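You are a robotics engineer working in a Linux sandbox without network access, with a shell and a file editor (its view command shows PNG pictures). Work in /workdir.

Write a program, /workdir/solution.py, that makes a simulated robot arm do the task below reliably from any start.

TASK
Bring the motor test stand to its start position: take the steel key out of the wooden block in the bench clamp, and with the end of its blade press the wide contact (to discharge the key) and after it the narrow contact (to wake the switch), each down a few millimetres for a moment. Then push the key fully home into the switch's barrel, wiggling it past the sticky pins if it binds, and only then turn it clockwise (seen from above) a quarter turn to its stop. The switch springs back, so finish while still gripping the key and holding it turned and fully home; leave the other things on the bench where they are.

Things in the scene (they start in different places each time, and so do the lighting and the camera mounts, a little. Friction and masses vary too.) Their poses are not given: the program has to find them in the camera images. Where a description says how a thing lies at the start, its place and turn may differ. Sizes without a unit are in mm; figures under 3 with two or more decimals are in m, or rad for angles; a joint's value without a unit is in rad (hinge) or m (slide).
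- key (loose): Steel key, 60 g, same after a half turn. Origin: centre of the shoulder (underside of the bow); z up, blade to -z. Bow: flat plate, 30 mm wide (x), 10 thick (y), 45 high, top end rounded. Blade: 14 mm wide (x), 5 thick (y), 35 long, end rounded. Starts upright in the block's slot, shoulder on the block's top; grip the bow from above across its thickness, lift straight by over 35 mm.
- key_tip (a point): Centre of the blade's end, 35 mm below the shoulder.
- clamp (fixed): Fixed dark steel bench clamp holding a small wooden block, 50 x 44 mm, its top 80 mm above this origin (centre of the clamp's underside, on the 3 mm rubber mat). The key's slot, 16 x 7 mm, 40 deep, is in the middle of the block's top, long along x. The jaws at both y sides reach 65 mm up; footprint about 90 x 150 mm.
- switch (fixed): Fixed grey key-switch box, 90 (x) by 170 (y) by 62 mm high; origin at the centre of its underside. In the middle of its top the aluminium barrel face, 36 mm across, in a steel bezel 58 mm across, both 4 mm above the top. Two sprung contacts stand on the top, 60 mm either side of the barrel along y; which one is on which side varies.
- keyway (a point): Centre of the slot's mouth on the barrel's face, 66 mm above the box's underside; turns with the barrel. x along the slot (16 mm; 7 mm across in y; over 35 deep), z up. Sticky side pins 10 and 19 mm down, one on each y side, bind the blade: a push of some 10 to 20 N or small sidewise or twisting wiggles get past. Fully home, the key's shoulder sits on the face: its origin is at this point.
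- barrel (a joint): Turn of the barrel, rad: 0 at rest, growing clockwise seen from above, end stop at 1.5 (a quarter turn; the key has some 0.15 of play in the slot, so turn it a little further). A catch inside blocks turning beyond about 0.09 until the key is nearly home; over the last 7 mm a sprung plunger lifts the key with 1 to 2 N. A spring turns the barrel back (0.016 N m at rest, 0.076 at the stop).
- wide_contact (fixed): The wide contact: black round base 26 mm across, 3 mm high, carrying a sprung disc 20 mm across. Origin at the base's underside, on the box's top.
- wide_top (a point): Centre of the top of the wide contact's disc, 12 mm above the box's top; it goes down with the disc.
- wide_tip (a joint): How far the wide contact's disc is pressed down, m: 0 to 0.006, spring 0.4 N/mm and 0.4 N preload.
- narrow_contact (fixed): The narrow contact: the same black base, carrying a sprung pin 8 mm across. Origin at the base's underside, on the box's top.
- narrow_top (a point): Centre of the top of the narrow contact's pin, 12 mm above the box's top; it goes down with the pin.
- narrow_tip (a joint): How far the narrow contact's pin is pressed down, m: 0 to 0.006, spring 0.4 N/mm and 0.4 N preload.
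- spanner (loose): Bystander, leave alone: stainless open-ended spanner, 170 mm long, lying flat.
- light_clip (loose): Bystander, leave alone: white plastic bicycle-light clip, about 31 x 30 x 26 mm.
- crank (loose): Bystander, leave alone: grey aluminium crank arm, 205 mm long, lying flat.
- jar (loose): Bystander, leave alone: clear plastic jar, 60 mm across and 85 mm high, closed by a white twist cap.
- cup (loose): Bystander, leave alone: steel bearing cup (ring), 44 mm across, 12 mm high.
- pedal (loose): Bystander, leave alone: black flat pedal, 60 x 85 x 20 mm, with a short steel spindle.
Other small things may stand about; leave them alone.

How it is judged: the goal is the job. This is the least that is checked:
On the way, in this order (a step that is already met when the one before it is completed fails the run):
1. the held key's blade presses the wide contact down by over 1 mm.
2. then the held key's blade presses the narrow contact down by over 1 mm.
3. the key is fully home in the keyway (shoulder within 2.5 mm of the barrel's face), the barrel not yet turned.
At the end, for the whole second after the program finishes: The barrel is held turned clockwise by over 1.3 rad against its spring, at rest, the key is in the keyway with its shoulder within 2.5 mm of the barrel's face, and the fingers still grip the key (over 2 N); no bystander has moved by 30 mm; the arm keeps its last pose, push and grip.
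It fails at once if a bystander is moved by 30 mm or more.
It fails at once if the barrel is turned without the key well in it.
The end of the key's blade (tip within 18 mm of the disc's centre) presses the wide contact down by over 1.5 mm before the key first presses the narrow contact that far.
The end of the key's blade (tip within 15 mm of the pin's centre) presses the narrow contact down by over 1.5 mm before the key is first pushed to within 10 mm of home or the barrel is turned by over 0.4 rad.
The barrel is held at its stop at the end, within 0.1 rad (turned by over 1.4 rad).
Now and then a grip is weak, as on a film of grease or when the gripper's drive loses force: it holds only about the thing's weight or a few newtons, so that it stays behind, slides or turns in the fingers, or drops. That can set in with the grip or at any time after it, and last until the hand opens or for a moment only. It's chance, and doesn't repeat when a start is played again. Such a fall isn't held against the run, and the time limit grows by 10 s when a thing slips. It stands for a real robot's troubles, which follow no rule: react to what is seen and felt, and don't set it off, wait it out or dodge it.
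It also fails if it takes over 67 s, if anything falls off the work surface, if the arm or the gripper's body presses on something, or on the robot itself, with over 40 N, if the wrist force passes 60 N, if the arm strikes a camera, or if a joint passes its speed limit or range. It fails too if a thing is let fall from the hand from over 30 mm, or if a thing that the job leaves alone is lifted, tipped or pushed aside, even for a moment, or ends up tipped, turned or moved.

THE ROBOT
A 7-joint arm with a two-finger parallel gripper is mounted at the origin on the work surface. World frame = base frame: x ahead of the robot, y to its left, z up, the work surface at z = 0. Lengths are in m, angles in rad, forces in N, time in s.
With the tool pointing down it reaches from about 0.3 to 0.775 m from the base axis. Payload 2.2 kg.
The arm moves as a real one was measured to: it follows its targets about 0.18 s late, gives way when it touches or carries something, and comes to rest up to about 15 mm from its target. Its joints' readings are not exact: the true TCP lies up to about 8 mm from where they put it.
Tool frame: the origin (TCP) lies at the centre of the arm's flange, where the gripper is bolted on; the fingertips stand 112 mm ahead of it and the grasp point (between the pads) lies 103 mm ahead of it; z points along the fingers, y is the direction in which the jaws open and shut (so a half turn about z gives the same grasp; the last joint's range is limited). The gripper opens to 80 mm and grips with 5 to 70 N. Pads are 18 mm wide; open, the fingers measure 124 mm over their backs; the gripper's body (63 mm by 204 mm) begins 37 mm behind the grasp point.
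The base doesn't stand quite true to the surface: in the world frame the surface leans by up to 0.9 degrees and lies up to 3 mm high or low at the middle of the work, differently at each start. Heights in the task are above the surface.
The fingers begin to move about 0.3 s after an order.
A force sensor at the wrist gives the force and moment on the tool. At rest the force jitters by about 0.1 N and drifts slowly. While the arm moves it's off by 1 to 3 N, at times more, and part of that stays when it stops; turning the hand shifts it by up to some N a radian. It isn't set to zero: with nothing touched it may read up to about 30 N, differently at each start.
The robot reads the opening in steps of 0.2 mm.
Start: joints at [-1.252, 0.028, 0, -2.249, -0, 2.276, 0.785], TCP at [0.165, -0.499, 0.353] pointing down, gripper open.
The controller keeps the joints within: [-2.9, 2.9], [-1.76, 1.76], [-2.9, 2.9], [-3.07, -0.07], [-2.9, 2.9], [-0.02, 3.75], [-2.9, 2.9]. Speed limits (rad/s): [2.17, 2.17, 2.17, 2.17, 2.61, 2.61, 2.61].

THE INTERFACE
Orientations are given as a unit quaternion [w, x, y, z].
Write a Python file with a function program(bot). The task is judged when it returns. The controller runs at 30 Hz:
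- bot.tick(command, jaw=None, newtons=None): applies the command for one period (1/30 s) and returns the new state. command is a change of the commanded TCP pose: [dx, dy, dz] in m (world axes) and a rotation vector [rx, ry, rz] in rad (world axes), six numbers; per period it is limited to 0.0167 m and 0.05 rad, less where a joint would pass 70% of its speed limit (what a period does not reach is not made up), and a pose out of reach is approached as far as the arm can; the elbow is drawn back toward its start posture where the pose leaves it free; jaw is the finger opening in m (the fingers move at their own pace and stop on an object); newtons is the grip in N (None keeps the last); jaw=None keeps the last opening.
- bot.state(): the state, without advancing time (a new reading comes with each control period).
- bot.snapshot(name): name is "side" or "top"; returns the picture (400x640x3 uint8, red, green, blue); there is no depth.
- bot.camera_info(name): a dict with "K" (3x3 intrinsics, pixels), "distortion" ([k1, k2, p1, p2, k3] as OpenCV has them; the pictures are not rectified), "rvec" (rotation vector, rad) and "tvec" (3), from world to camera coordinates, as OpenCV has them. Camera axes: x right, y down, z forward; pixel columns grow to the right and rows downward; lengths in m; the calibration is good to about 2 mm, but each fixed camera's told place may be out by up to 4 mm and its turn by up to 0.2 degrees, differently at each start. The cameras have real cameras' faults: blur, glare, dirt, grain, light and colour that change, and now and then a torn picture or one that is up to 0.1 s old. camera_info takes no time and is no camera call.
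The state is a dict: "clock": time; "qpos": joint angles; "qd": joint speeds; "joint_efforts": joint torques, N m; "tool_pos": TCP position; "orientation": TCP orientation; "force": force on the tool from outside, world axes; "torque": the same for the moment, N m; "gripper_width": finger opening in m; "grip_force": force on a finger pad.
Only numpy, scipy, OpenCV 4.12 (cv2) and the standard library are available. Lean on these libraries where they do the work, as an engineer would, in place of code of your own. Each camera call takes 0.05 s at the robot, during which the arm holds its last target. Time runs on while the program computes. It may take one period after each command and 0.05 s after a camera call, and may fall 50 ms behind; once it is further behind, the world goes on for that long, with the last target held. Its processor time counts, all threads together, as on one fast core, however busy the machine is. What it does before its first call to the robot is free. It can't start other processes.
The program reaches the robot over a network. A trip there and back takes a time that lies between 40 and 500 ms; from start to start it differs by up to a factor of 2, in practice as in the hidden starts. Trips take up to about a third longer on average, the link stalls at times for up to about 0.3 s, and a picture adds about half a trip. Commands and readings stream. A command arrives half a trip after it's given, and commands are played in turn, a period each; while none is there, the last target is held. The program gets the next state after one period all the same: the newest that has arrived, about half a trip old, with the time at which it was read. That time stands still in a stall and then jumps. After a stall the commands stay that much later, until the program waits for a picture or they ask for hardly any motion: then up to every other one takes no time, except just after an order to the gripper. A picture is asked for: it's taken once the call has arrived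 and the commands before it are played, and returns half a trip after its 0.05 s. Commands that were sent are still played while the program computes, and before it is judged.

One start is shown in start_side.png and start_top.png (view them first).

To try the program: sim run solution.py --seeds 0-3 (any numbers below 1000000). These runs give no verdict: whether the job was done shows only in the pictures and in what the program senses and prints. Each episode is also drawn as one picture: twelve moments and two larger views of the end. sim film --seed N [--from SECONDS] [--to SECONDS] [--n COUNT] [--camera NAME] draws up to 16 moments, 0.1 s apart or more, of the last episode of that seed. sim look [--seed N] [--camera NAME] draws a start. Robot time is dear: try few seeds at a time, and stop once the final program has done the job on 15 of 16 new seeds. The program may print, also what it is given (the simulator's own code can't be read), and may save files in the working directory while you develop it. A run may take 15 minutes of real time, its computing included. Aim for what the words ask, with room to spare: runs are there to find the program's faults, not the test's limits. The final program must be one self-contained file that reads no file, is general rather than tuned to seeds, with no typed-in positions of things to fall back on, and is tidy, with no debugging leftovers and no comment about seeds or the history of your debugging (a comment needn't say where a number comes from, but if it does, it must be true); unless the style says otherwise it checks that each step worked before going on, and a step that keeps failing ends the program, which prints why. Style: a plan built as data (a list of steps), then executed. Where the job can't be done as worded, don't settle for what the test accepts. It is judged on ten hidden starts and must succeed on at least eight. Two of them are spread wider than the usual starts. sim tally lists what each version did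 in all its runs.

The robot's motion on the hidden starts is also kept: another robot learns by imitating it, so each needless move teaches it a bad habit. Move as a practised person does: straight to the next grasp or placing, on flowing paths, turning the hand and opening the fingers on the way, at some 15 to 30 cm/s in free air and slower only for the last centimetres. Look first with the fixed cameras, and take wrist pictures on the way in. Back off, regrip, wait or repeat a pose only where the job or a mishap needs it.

View /workdir/start_side.png

View /workdir/start_top.png

```bash
cd /workdir; ls -la; sim --help; sim run --help; sim look --help; sim film --help; nproc; python3 -c "import cv2,scipy,numpy;print(cv2.__version__,scipy.__version__,numpy.__version__)"; pip list 2>/dev/null
```

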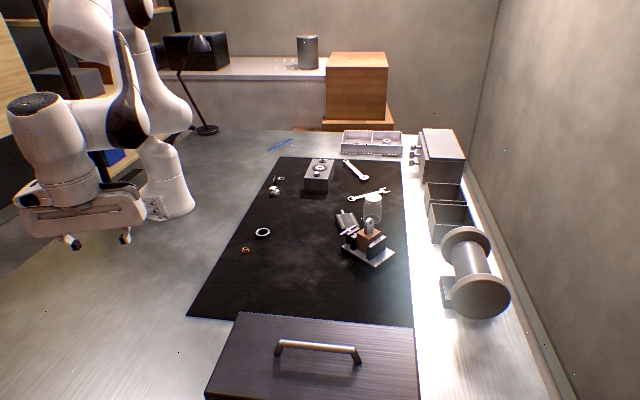

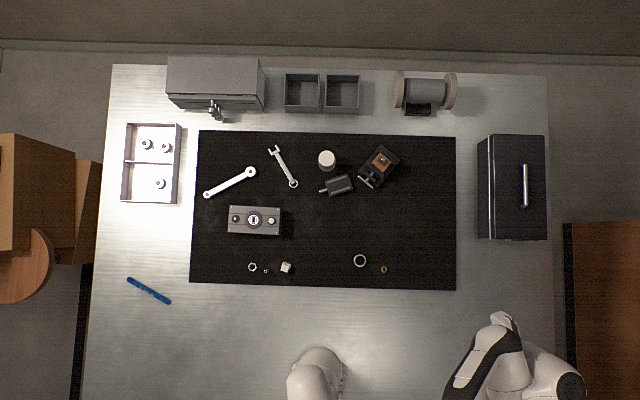

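```text
total 832
drwxr-xr-x  3 agent agent   4096 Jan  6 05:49 .
drwxr-xr-x 23 root  root    4096 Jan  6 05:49 ..
drwxr-xr-x  2 agent agent   4096 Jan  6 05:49 pics
-rw-r--r--  1 agent agent 383827 Jan  1  1970 start_side.png
-rw-r--r--  1 agent agent 453677 Jan  1  1970 start_top.png
usage: sim [-h] {run,look,film,tally} ...

positional arguments:
  {run,look,film,tally}

options:
  -h, --help            show this help message and exit
usage: sim run [-h] [--seeds SEEDS] [--film] program

positional arguments:
  program

options:
  -h, --help     show this help message and exit
  --seeds SEEDS
  --film
usage: sim look [-h] [--seed SEED] [--camera CAMERA]

options:
  -h, --help       show this help message and exit
  --seed SEED
  --camera CAMERA
usage: sim film [-h] [--seed SEED] [--from START] [--to STOP] [--n N]
                [--camera CAMERA]

options:
  -h, --help       show this help message and exit
  --seed SEED
  --from START
  --to STOP
  --n N
  --camera CAMERA
4
4.12.0 1.16.1 2.3.5
```

```bash
cd /workdir; for s in 0 1 2; do sim look --seed $s; done; ls -la . pics; sim tally
python3 -c "
import cv2
a=cv2.imread('start_top.png');b=cv2.imread('start_side.png')
A=cv2.resize(a[130:260,210:410],None,fx=7,fy=7,interpolation=cv2.INTER_CUBIC)
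B=cv2.resize(b[145:275,240:440],None,fx=7,fy=7,interpolation=cv2.INTER_CUBIC)
cv2.imwrite('/tmp/z.png',cv2.vconcat([A,B]))"
```

View /tmp/z.png

```text
picture: /workdir/pics/look_1.png
picture: /workdir/pics/look_2.png
picture: /workdir/pics/look_3.png
.:
total 832
drwxr-xr-x  3 agent agent   4096 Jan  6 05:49 .
drwxr-xr-x 23 root  root    4096 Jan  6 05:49 ..
drwxr-xr-x  2 agent agent   4096 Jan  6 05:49 pics
-rw-r--r--  1 agent agent 383827 Jan  1  1970 start_side.png
-rw-r--r--  1 agent agent 453677 Jan  1  1970 start_top.png

pics:
total 1040
drwxr-xr-x 2 agent agent   4096 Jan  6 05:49 .
drwxr-xr-x 3 agent agent   4096 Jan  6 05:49 ..
-rw-r--r-- 1 agent agent 355302 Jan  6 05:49 look_1.png
-rw-r--r-- 1 agent agent 340757 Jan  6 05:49 look_2.png
-rw-r--r-- 1 agent agent 353506 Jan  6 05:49 look_3.png
no runs yet
```

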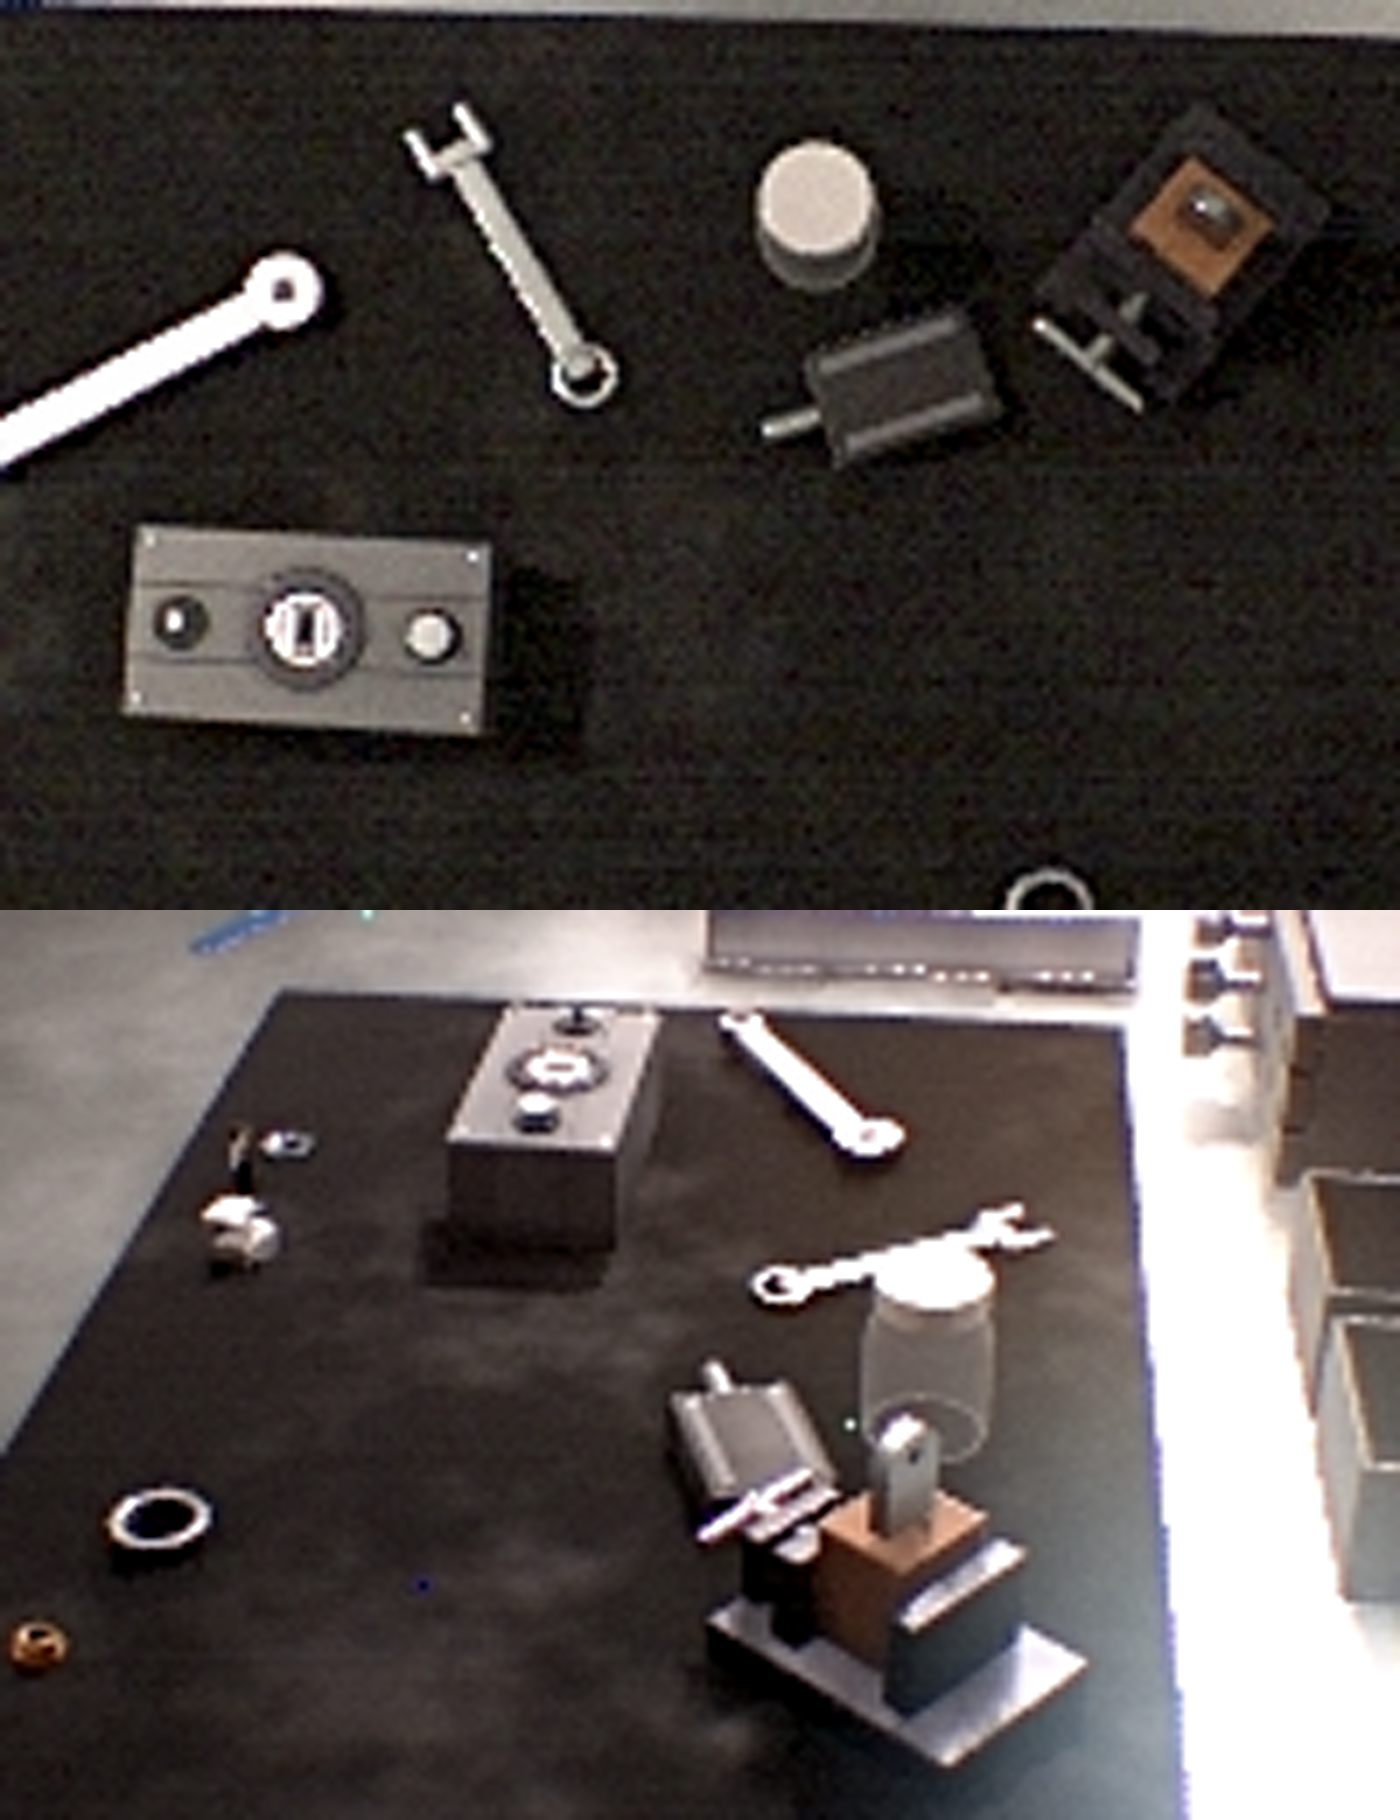

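View /workdir/pics/look_1.png

```bash
cd /workdir; mkdir -p data dev; cat > dev/grab.py <<'E'
import numpy as np, pickle, time, os
def program(bot):
    s=bot.state()
    d={'info':{n:bot.camera_info(n) for n in('top','side')},'s0':s,'im':{'top':[],'side':[]},'t':[]}
    for i in range(2):
        for n in('top','side'):
            d['im'][n].append(bot.snapshot(n)); d['t'].append(bot.state()['clock'])
    k=0
    while os.path.exists(f'/workdir/data/g{k}.pkl'):k+=1
    name='/workdir/data/g_%08d.pkl'%(int(abs(d['info']['top']['tvec'][0])*1e8)%10**8)
    pickle.dump(d,open(name,'wb'))
    print(name,d['t']); 
    print(d['info'],s)
E
sim run dev/grab.py --seeds 0-1; ls data pics
```

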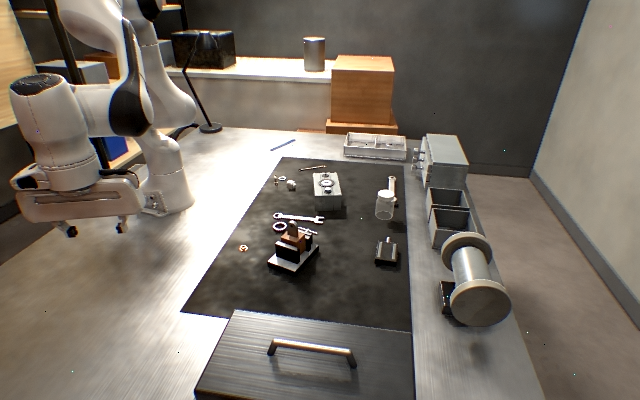

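```text
seed 0: ran (1.8 s)
  peaks (forces smoothed over 0.04 s; joint_speed as a share of its limit): {'wrist_N': 0.07, 'joint_speed': 0.0}
  printed:
    /workdir/data/g_01738639.pkl [0.1, 0.2083, 0.35, 0.475]
    {'top': {'K': array([[359.5       ,   0.        , 327.53888889],
           [  0.        , 359.11111111, 200.        ],
           [  0.        ,   0.        ,   1.        ]]), 'distortion': array([-5.457e-02,  6.415e-02,  2.800e-04, -1.000e-05, -2.073e-02]), 'rvec': array([ 2.17026874, -2.18371674,  0.08244814]), 'tvec': array([-0.01738639,  0.55543724,  1.17629063])}, 'side': {'K': array([[359.5       ,   0.        , 327.53888889],
           [  0.        , 359.11111111, 200.        ],
           [  0.        ,   0.        ,   1.        ]]), 'distortion': array([-5.457e-02,  6.415e-02,  2.800e-04, -1.000e-05, -2.073e-02]), 'rvec': array([ 2.08837412,  0.1694453 , -0.08292576]), 'tvec': array([-0.54478843,  0.01370317,  1.2671058 ])}} {'clock': 0.0, 'qpos': array([-1.25210257e+00,  2.91719440e-02,  1.04611406e-04, -2.24979159e+00,
           -9.43276667e-08,  2.27626578e+00,  7.85404351e-01]), 'qd': array([-1.62782752e-03, -7.26590902e-04, -1.51820878e-03,  7.13048174e-05,
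            7.76471379e-04,  2.59920505e-03,  1.53975272e-04]), 'joint_efforts': array([-8.09154276e-02, -2.92801723e+01, -3.39156854e-02,  2.12213717e+01,
            4.77436389e-01,  2.37946877e+00, -4.46289083e-03]), 'tool_pos': array([ 0.16446181, -0.49828433,  0.35211549]), 'orientation': array([-7.91518825e-04,  8.10375331e-01, -5.85909552e-01, -1.09222902e-03]), 'force': array([  3.72575136,   7.18298978, -12.03291698]), 'torque': array([ 0.23146413, -0.00974944,  0.06452968]), 'grip_force': 0.0, 'gripper_width': 0.080445}
seed 1: ran (1.98 s)
  peaks (forces smoothed over 0.04 s; joint_speed as a share of its limit): {'wrist_N': 0.05, 'joint_speed': 0.0}
  printed:
    /workdir/data/g_00131359.pkl [0.1417, 0.3, 0.4667, 0.65]
    {'top': {'K': array([[359.5       ,   0.        , 327.53888889],
           [  0.        , 359.11111111, 200.        ],
           [  0.        ,   0.        ,   1.        ]]), 'distortion': array([-5.457e-02,  6.415e-02,  2.800e-04, -1.000e-05, -2.073e-02]), 'rvec': array([ 2.16003824, -2.20474486,  0.08711826]), 'tvec': array([0.00131359, 0.5520319 , 1.19987747])}, 'side': {'K': array([[359.5       ,   0.        , 327.53888889],
           [  0.        , 359.11111111, 200.        ],
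           [  0.        ,   0.        ,   1.        ]]), 'distortion': array([-5.457e-02,  6.415e-02,  2.800e-04, -1.000e-05, -2.073e-02]), 'rvec': array([ 2.11354165,  0.12521219, -0.12068117]), 'tvec': array([-0.54202228,  0.04071152,  1.26572486])}} {'clock': 0.0, 'qpos': array([-1.25209960e+00,  2.91765069e-02,  1.00469526e-04, -2.24979272e+00,
            7.56202442e-07,  2.27627324e+00,  7.85398817e-01]), 'qd': array([-0.00142013, -0.00086383,  0.00166421,  0.0007997 ,  0.00093592,
            0.00118177,  0.00057723]), 'joint_efforts': array([ 3.48532728e-01, -2.93746319e+01,  3.87117688e-01,  2.11836863e+01,
            4.82153291e-01,  2.37496555e+00, -4.70550270e-03]), 'tool_pos': array([ 0.16446143, -0.49828504,  0.35211326]), 'orientation': array([-7.91219368e-04,  8.10376451e-01, -5.85908005e-01, -1.09135790e-03]), 'force': array([ 1.0757706 , -6.83199986, -3.10242531]), 'torque': array([ 0.01690171, -0.00990464,  0.01627249]), 'grip_force': 0.0, 'gripper_width': 0.080445}
2 run
data:
g_00131359.pkl
g_01738639.pkl

pics:
look_1.png
look_2.png
look_3.png
```

```bash
cd /workdir; sed -i '/print(d\[.info.\],s)/d' dev/grab.py; sim run dev/grab.py --seeds 0-23 > /tmp/g.log; python3 - <<'E'
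import re,os,pickle,cv2,numpy as np
t=open('/tmp/g.log').read()
names=re.findall(r'(/workdir/data/g_\d+.pkl)',t)
print(re.findall(r'\[0.*\]',t))
for i,n in enumerate(names): os.rename(n,f'/workdir/data/s{i}.pkl')
for cam,sl in(('top',np.s_[110:310,170:480]),('side',np.s_[135:335,160:470])):
  T=[pickle.load(open(f'data/s{i}.pkl','rb'))['im'][cam][0][sl][...,::-1] for i in range(24)]
  M=np.vstack([np.hstack(T[r*4:r*4+4]) for r in range(6)])
  cv2.imwrite(f'/tmp/{cam}.png',cv2.resize(M,None,fx=1.5,fy=1.5,interpolation=cv2.INTER_CUBIC))
for i in range(3):
  d=pickle.load(open(f'data/s{i}.pkl','rb'))
  for c in d['info'].values():
    R=cv2.Rodrigues(c['rvec'])[0];print(-R.T@c['tvec'],R[2])
E
```

View /tmp/top.png

View /tmp/side.png

```text
['[0.1, 0.2083, 0.35, 0.475]', '[0.1417, 0.3, 0.4667, 0.65]', '[0.1083, 0.2417, 0.3833, 0.5167]', '[0.125, 0.2833, 0.4417, 0.6167]', '[0.1167, 0.2833, 0.4333, 0.6167]', '[0.1, 0.375, 0.5, 0.625]', '[0.1083, 0.275, 0.4083, 0.55]', '[0.1167, 0.2583, 0.4083, 0.5667]', '[0.1083, 0.225, 0.3333, 0.4583]', '[0.1, 0.2, 0.325, 0.4333]', '[0.1167, 0.275, 0.4333, 0.6]', '[0.1167, 0.2583, 0.4, 0.5583]', '[0.125, 0.3083, 0.5, 0.6917]', '[0.1083, 0.2583, 0.4, 0.5583]', '[0.1083, 0.25, 0.375, 0.5083]', '[0.1333, 0.3083, 0.475, 0.6417]', '[0.125, 0.3167, 0.4667, 0.6417]', '[0.1083, 0.2167, 0.3417, 0.4667]', '[0.1167, 0.2583, 0.4, 0.525]', '[0.2417, 0.3583, 0.4833, 0.5917]', '[0.1167, 0.2583, 0.4, 0.5417]', '[0.1167, 0.275, 0.4333, 0.5917]', '[0.1167, 0.2667, 0.4417, 0.5917]', '[0.125, 0.275, 0.4333, 0.5917]']
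[ 0.4576808  -0.02747557  1.21747519] [ 0.08144115  0.00555386 -0.99666268]
[ 0.70049235 -0.99400361  0.65100432] [-0.12904656  0.85647422 -0.49979885]
[ 0.45683663 -0.00679278  1.23923405] [ 0.07786591 -0.00262088 -0.9969604 ]
[ 0.70781633 -0.973106    0.67049665] [-0.13669321  0.84459599 -0.51766069]
[ 0.44767949 -0.00331091  1.24211389] [ 0.0877464  -0.01503318 -0.9960294 ]
[ 0.69416564 -0.97897896  0.68341427] [-0.11487318  0.83782067 -0.5337234 ]
```

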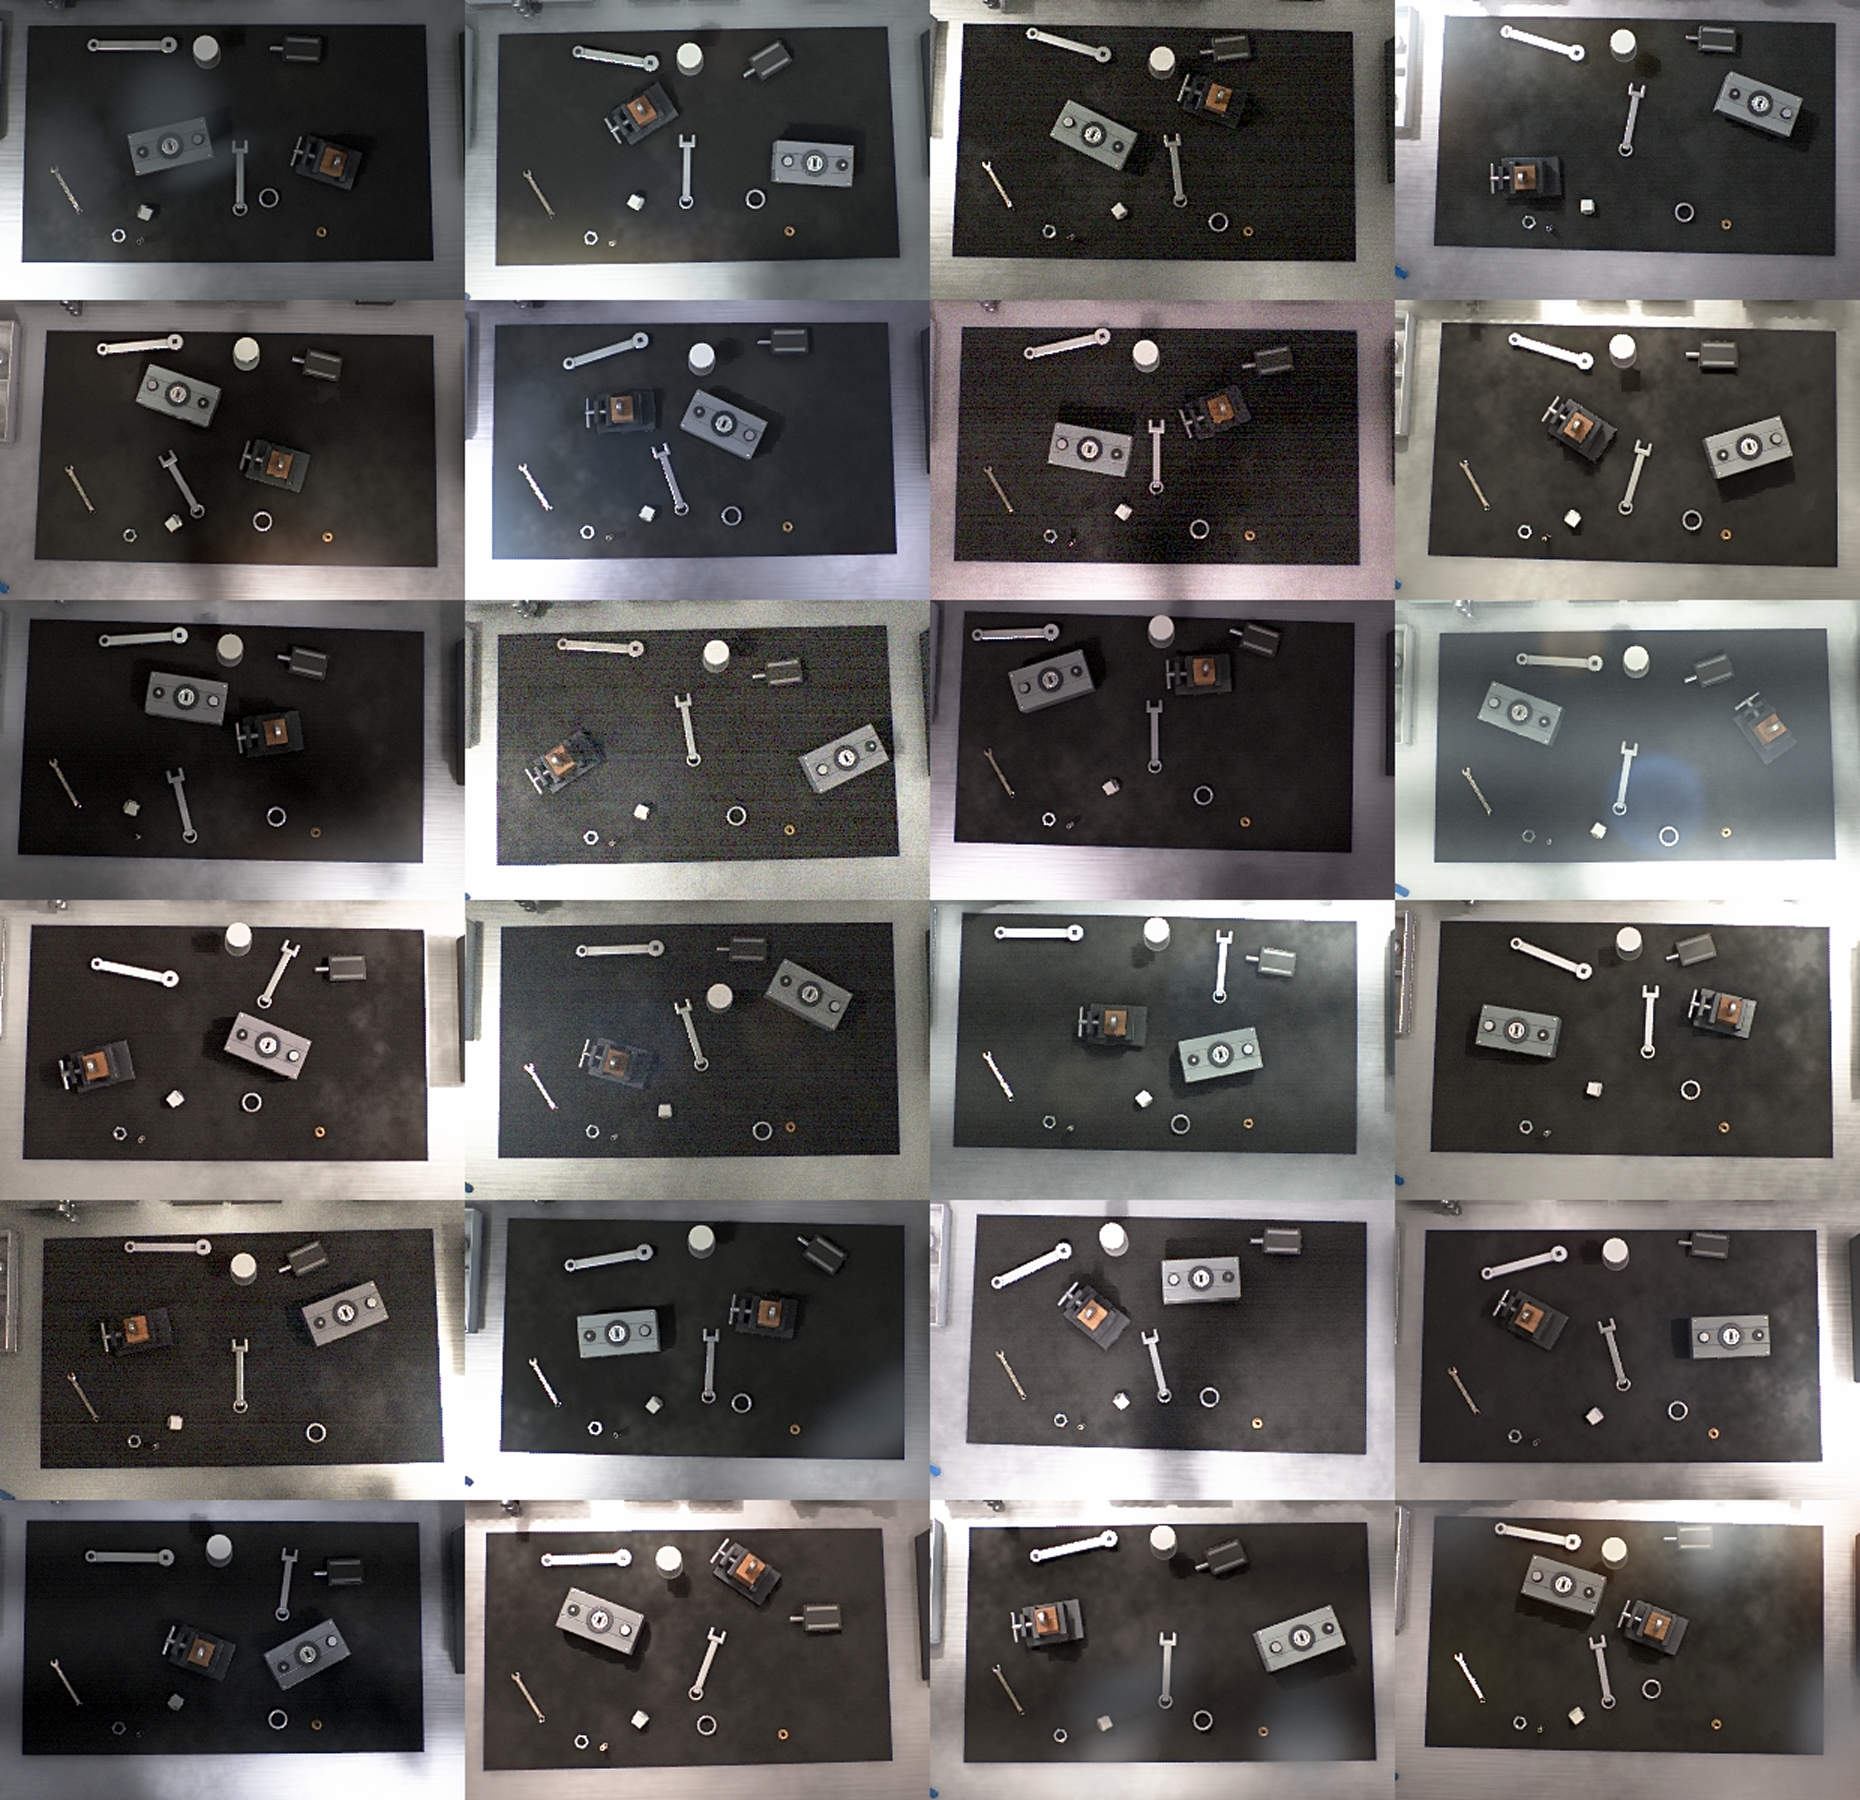

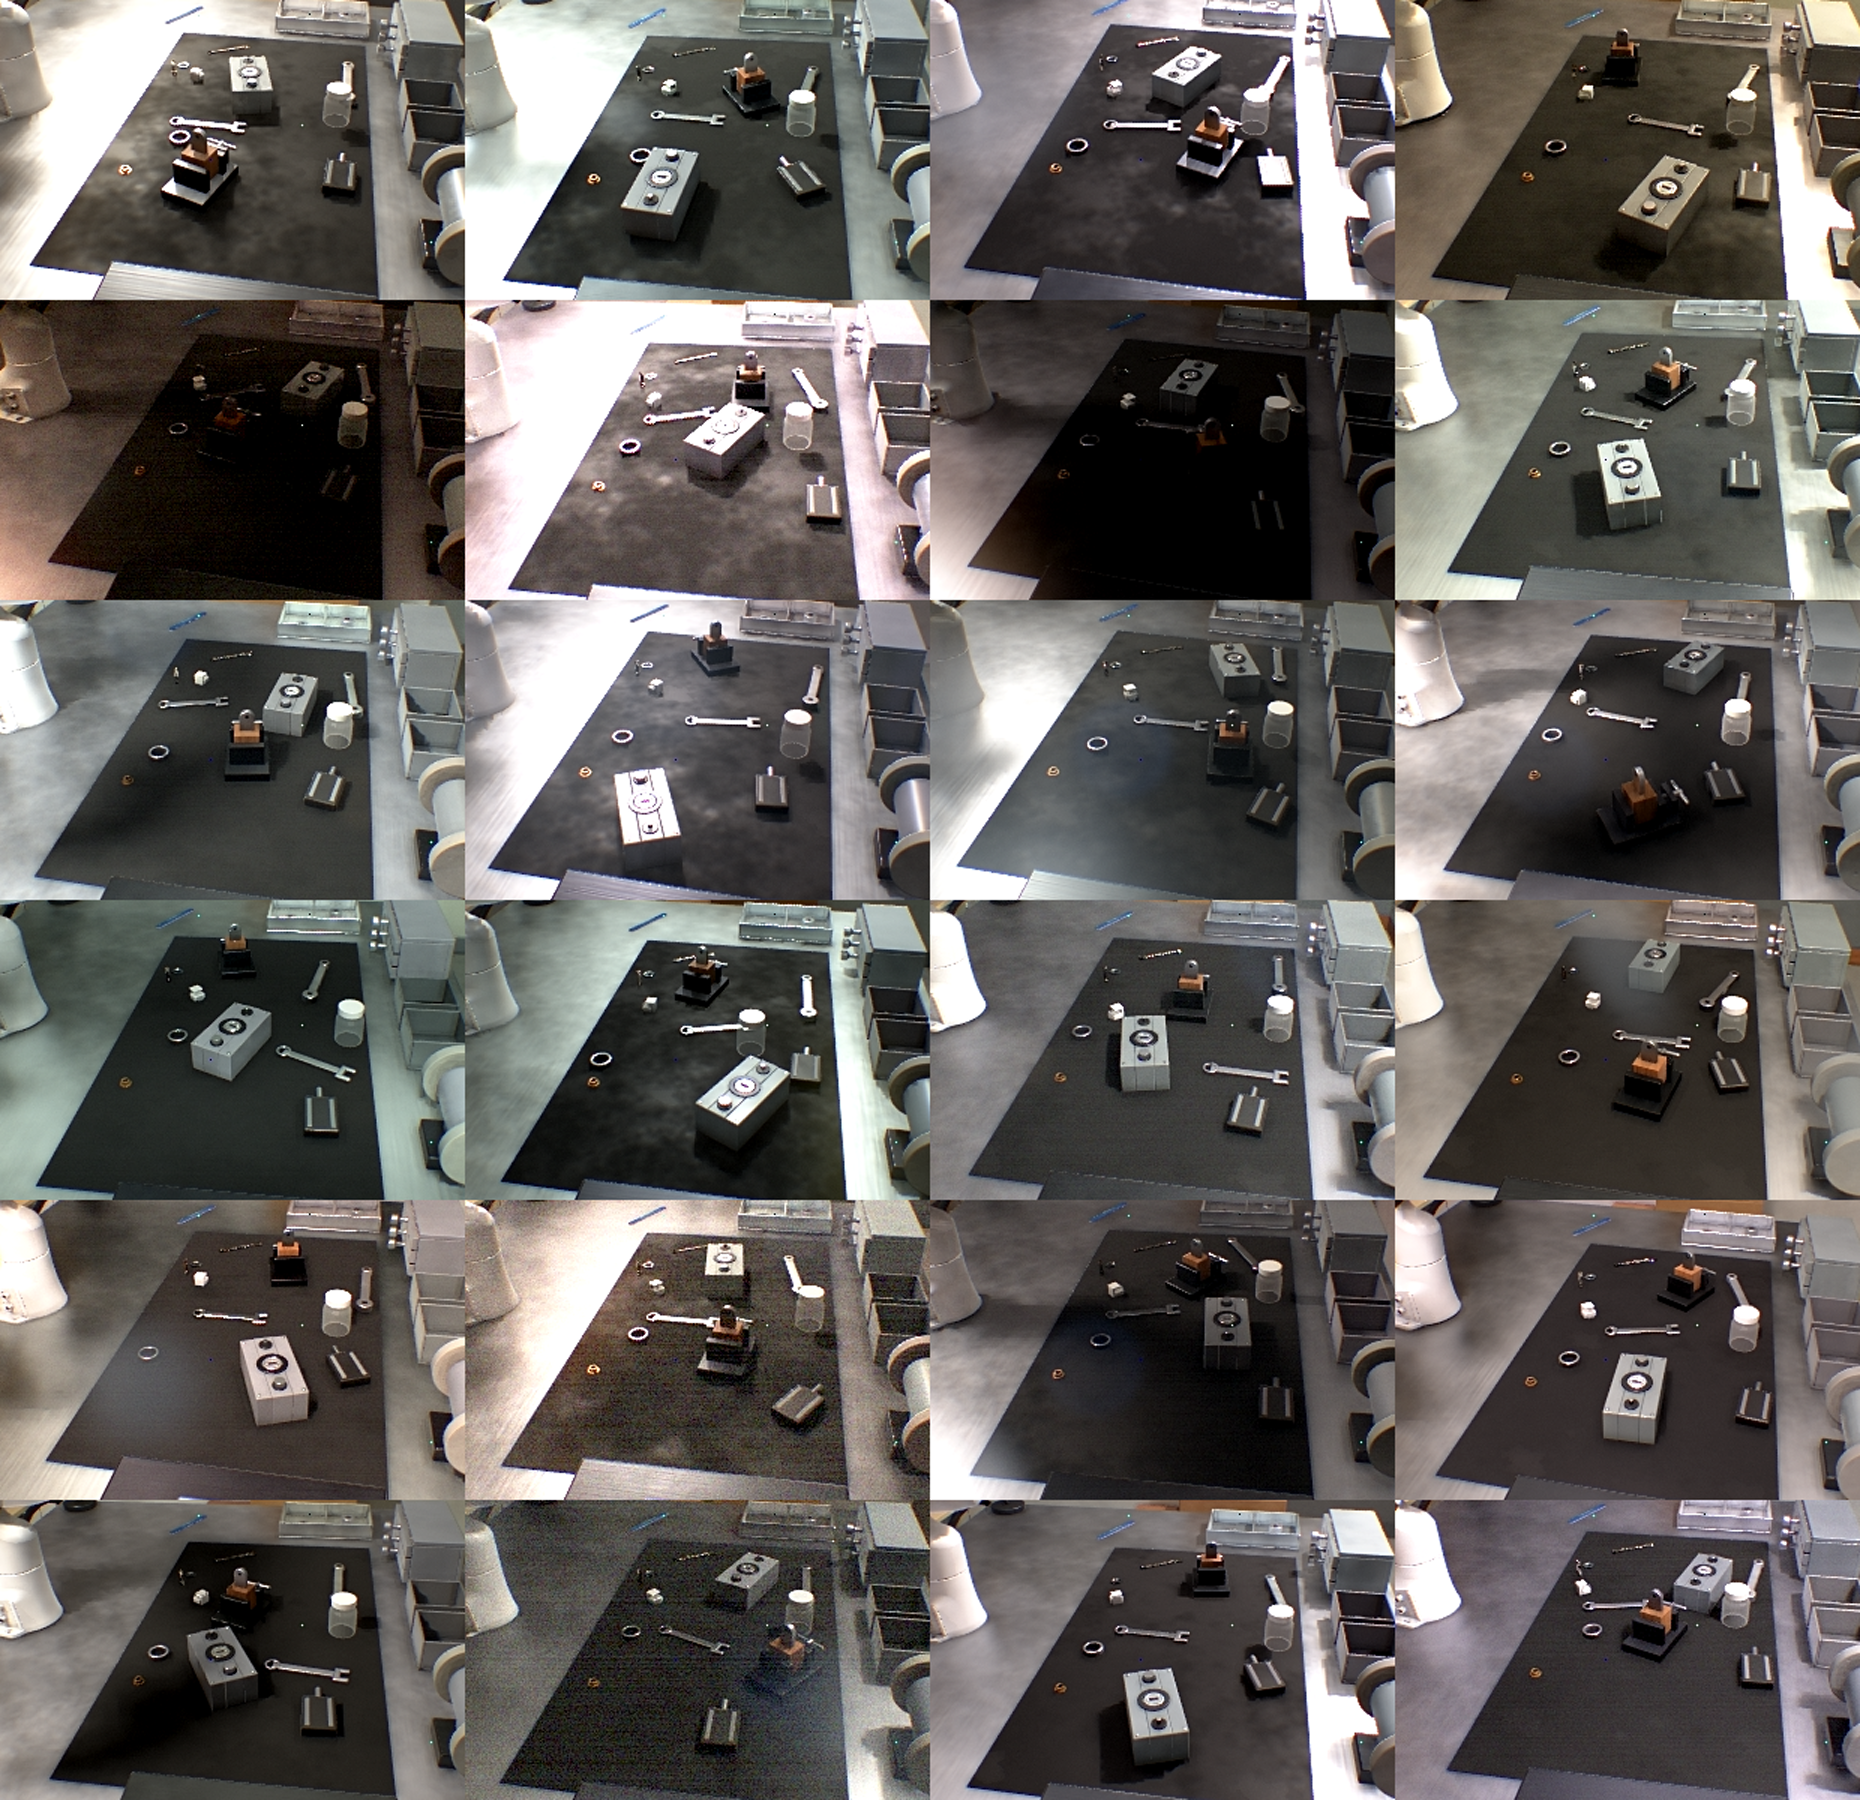

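```bash
cd /workdir; cat > dev/v0.py <<'E'
import pickle,cv2,numpy as np
def proj(c,P): return cv2.projectPoints(P.reshape(-1,3),c['rvec'],c['tvec'],c['K'],c['distortion'])[0].reshape(P.shape[:-1]+(2,)).astype('f4')
out=[]
for i in range(24):
    d=pickle.load(open(f'data/s{i}.pkl','rb'));c=d['info']['top']
    im=np.mean(d['im']['top'],0).astype('f4')
    X,Y=np.meshgrid(np.arange(.3,.8,.002),np.arange(-.42,.42,.002),indexing='ij')
    m=proj(c,np.dstack([X,Y,0*X+.083])); r=cv2.remap(im,m,None,cv2.INTER_LINEAR)
    o=cv2.blur(r[...,0]-r[...,2],(20,20))-cv2.blur(r[...,0]-r[...,2],(50,50));k=np.unravel_index(o.argmax(),o.shape)
    x,y=X[k],Y[k];print(i,x,y)
    X,Y=np.meshgrid(x-np.arange(-.1,.1,.00066),y-np.arange(-.11,.09,.00066),indexing='ij')
    r=cv2.remap(im,proj(c,np.dstack([X,Y,0*X+.083])),None,cv2.INTER_CUBIC)
    out.append(255*(np.clip(r,0,255)/255)**.7)
cv2.imwrite('/tmp/z.png',np.vstack([np.hstack(out[r*6:r*6+6]) for r in range(4)])[...,::-1])
E
python3 dev/v0.py
```

View /tmp/z.png

```text
0 0.49200000000000016 -0.2199999999999998
1 0.5980000000000003 0.1180000000000005
2 0.6300000000000003 -0.12799999999999973
3 0.4380000000000001 0.2360000000000006
4 0.49200000000000016 -0.08999999999999969
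5 0.5940000000000003 0.15400000000000053
6 0.6100000000000003 -0.13399999999999973
7 0.5660000000000003 0.1180000000000005
8 0.5540000000000003 -0.11199999999999971
9 0.5020000000000002 0.28800000000000064
10 0.6660000000000004 -0.0979999999999997
11 0.5600000000000003 -0.29199999999999987
12 0.48200000000000015 0.28000000000000064
13 0.49400000000000016 0.18200000000000055
14 0.5560000000000003 0.09400000000000047
15 0.5960000000000003 -0.2059999999999998
16 0.5720000000000003 0.21600000000000058
17 0.5840000000000003 -0.13399999999999973
18 0.5660000000000003 0.16400000000000053
19 0.5960000000000003 0.19600000000000056
20 0.5000000000000002 0.04800000000000043
21 0.7040000000000004 -0.12599999999999972
22 0.5800000000000003 0.2540000000000006
23 0.5560000000000003 -0.06599999999999967
[ WARN:0@1.391] global loadsave.cpp:1063 imwrite_ Unsupported depth image for selected encoder is fallbacked to CV_8U.
```

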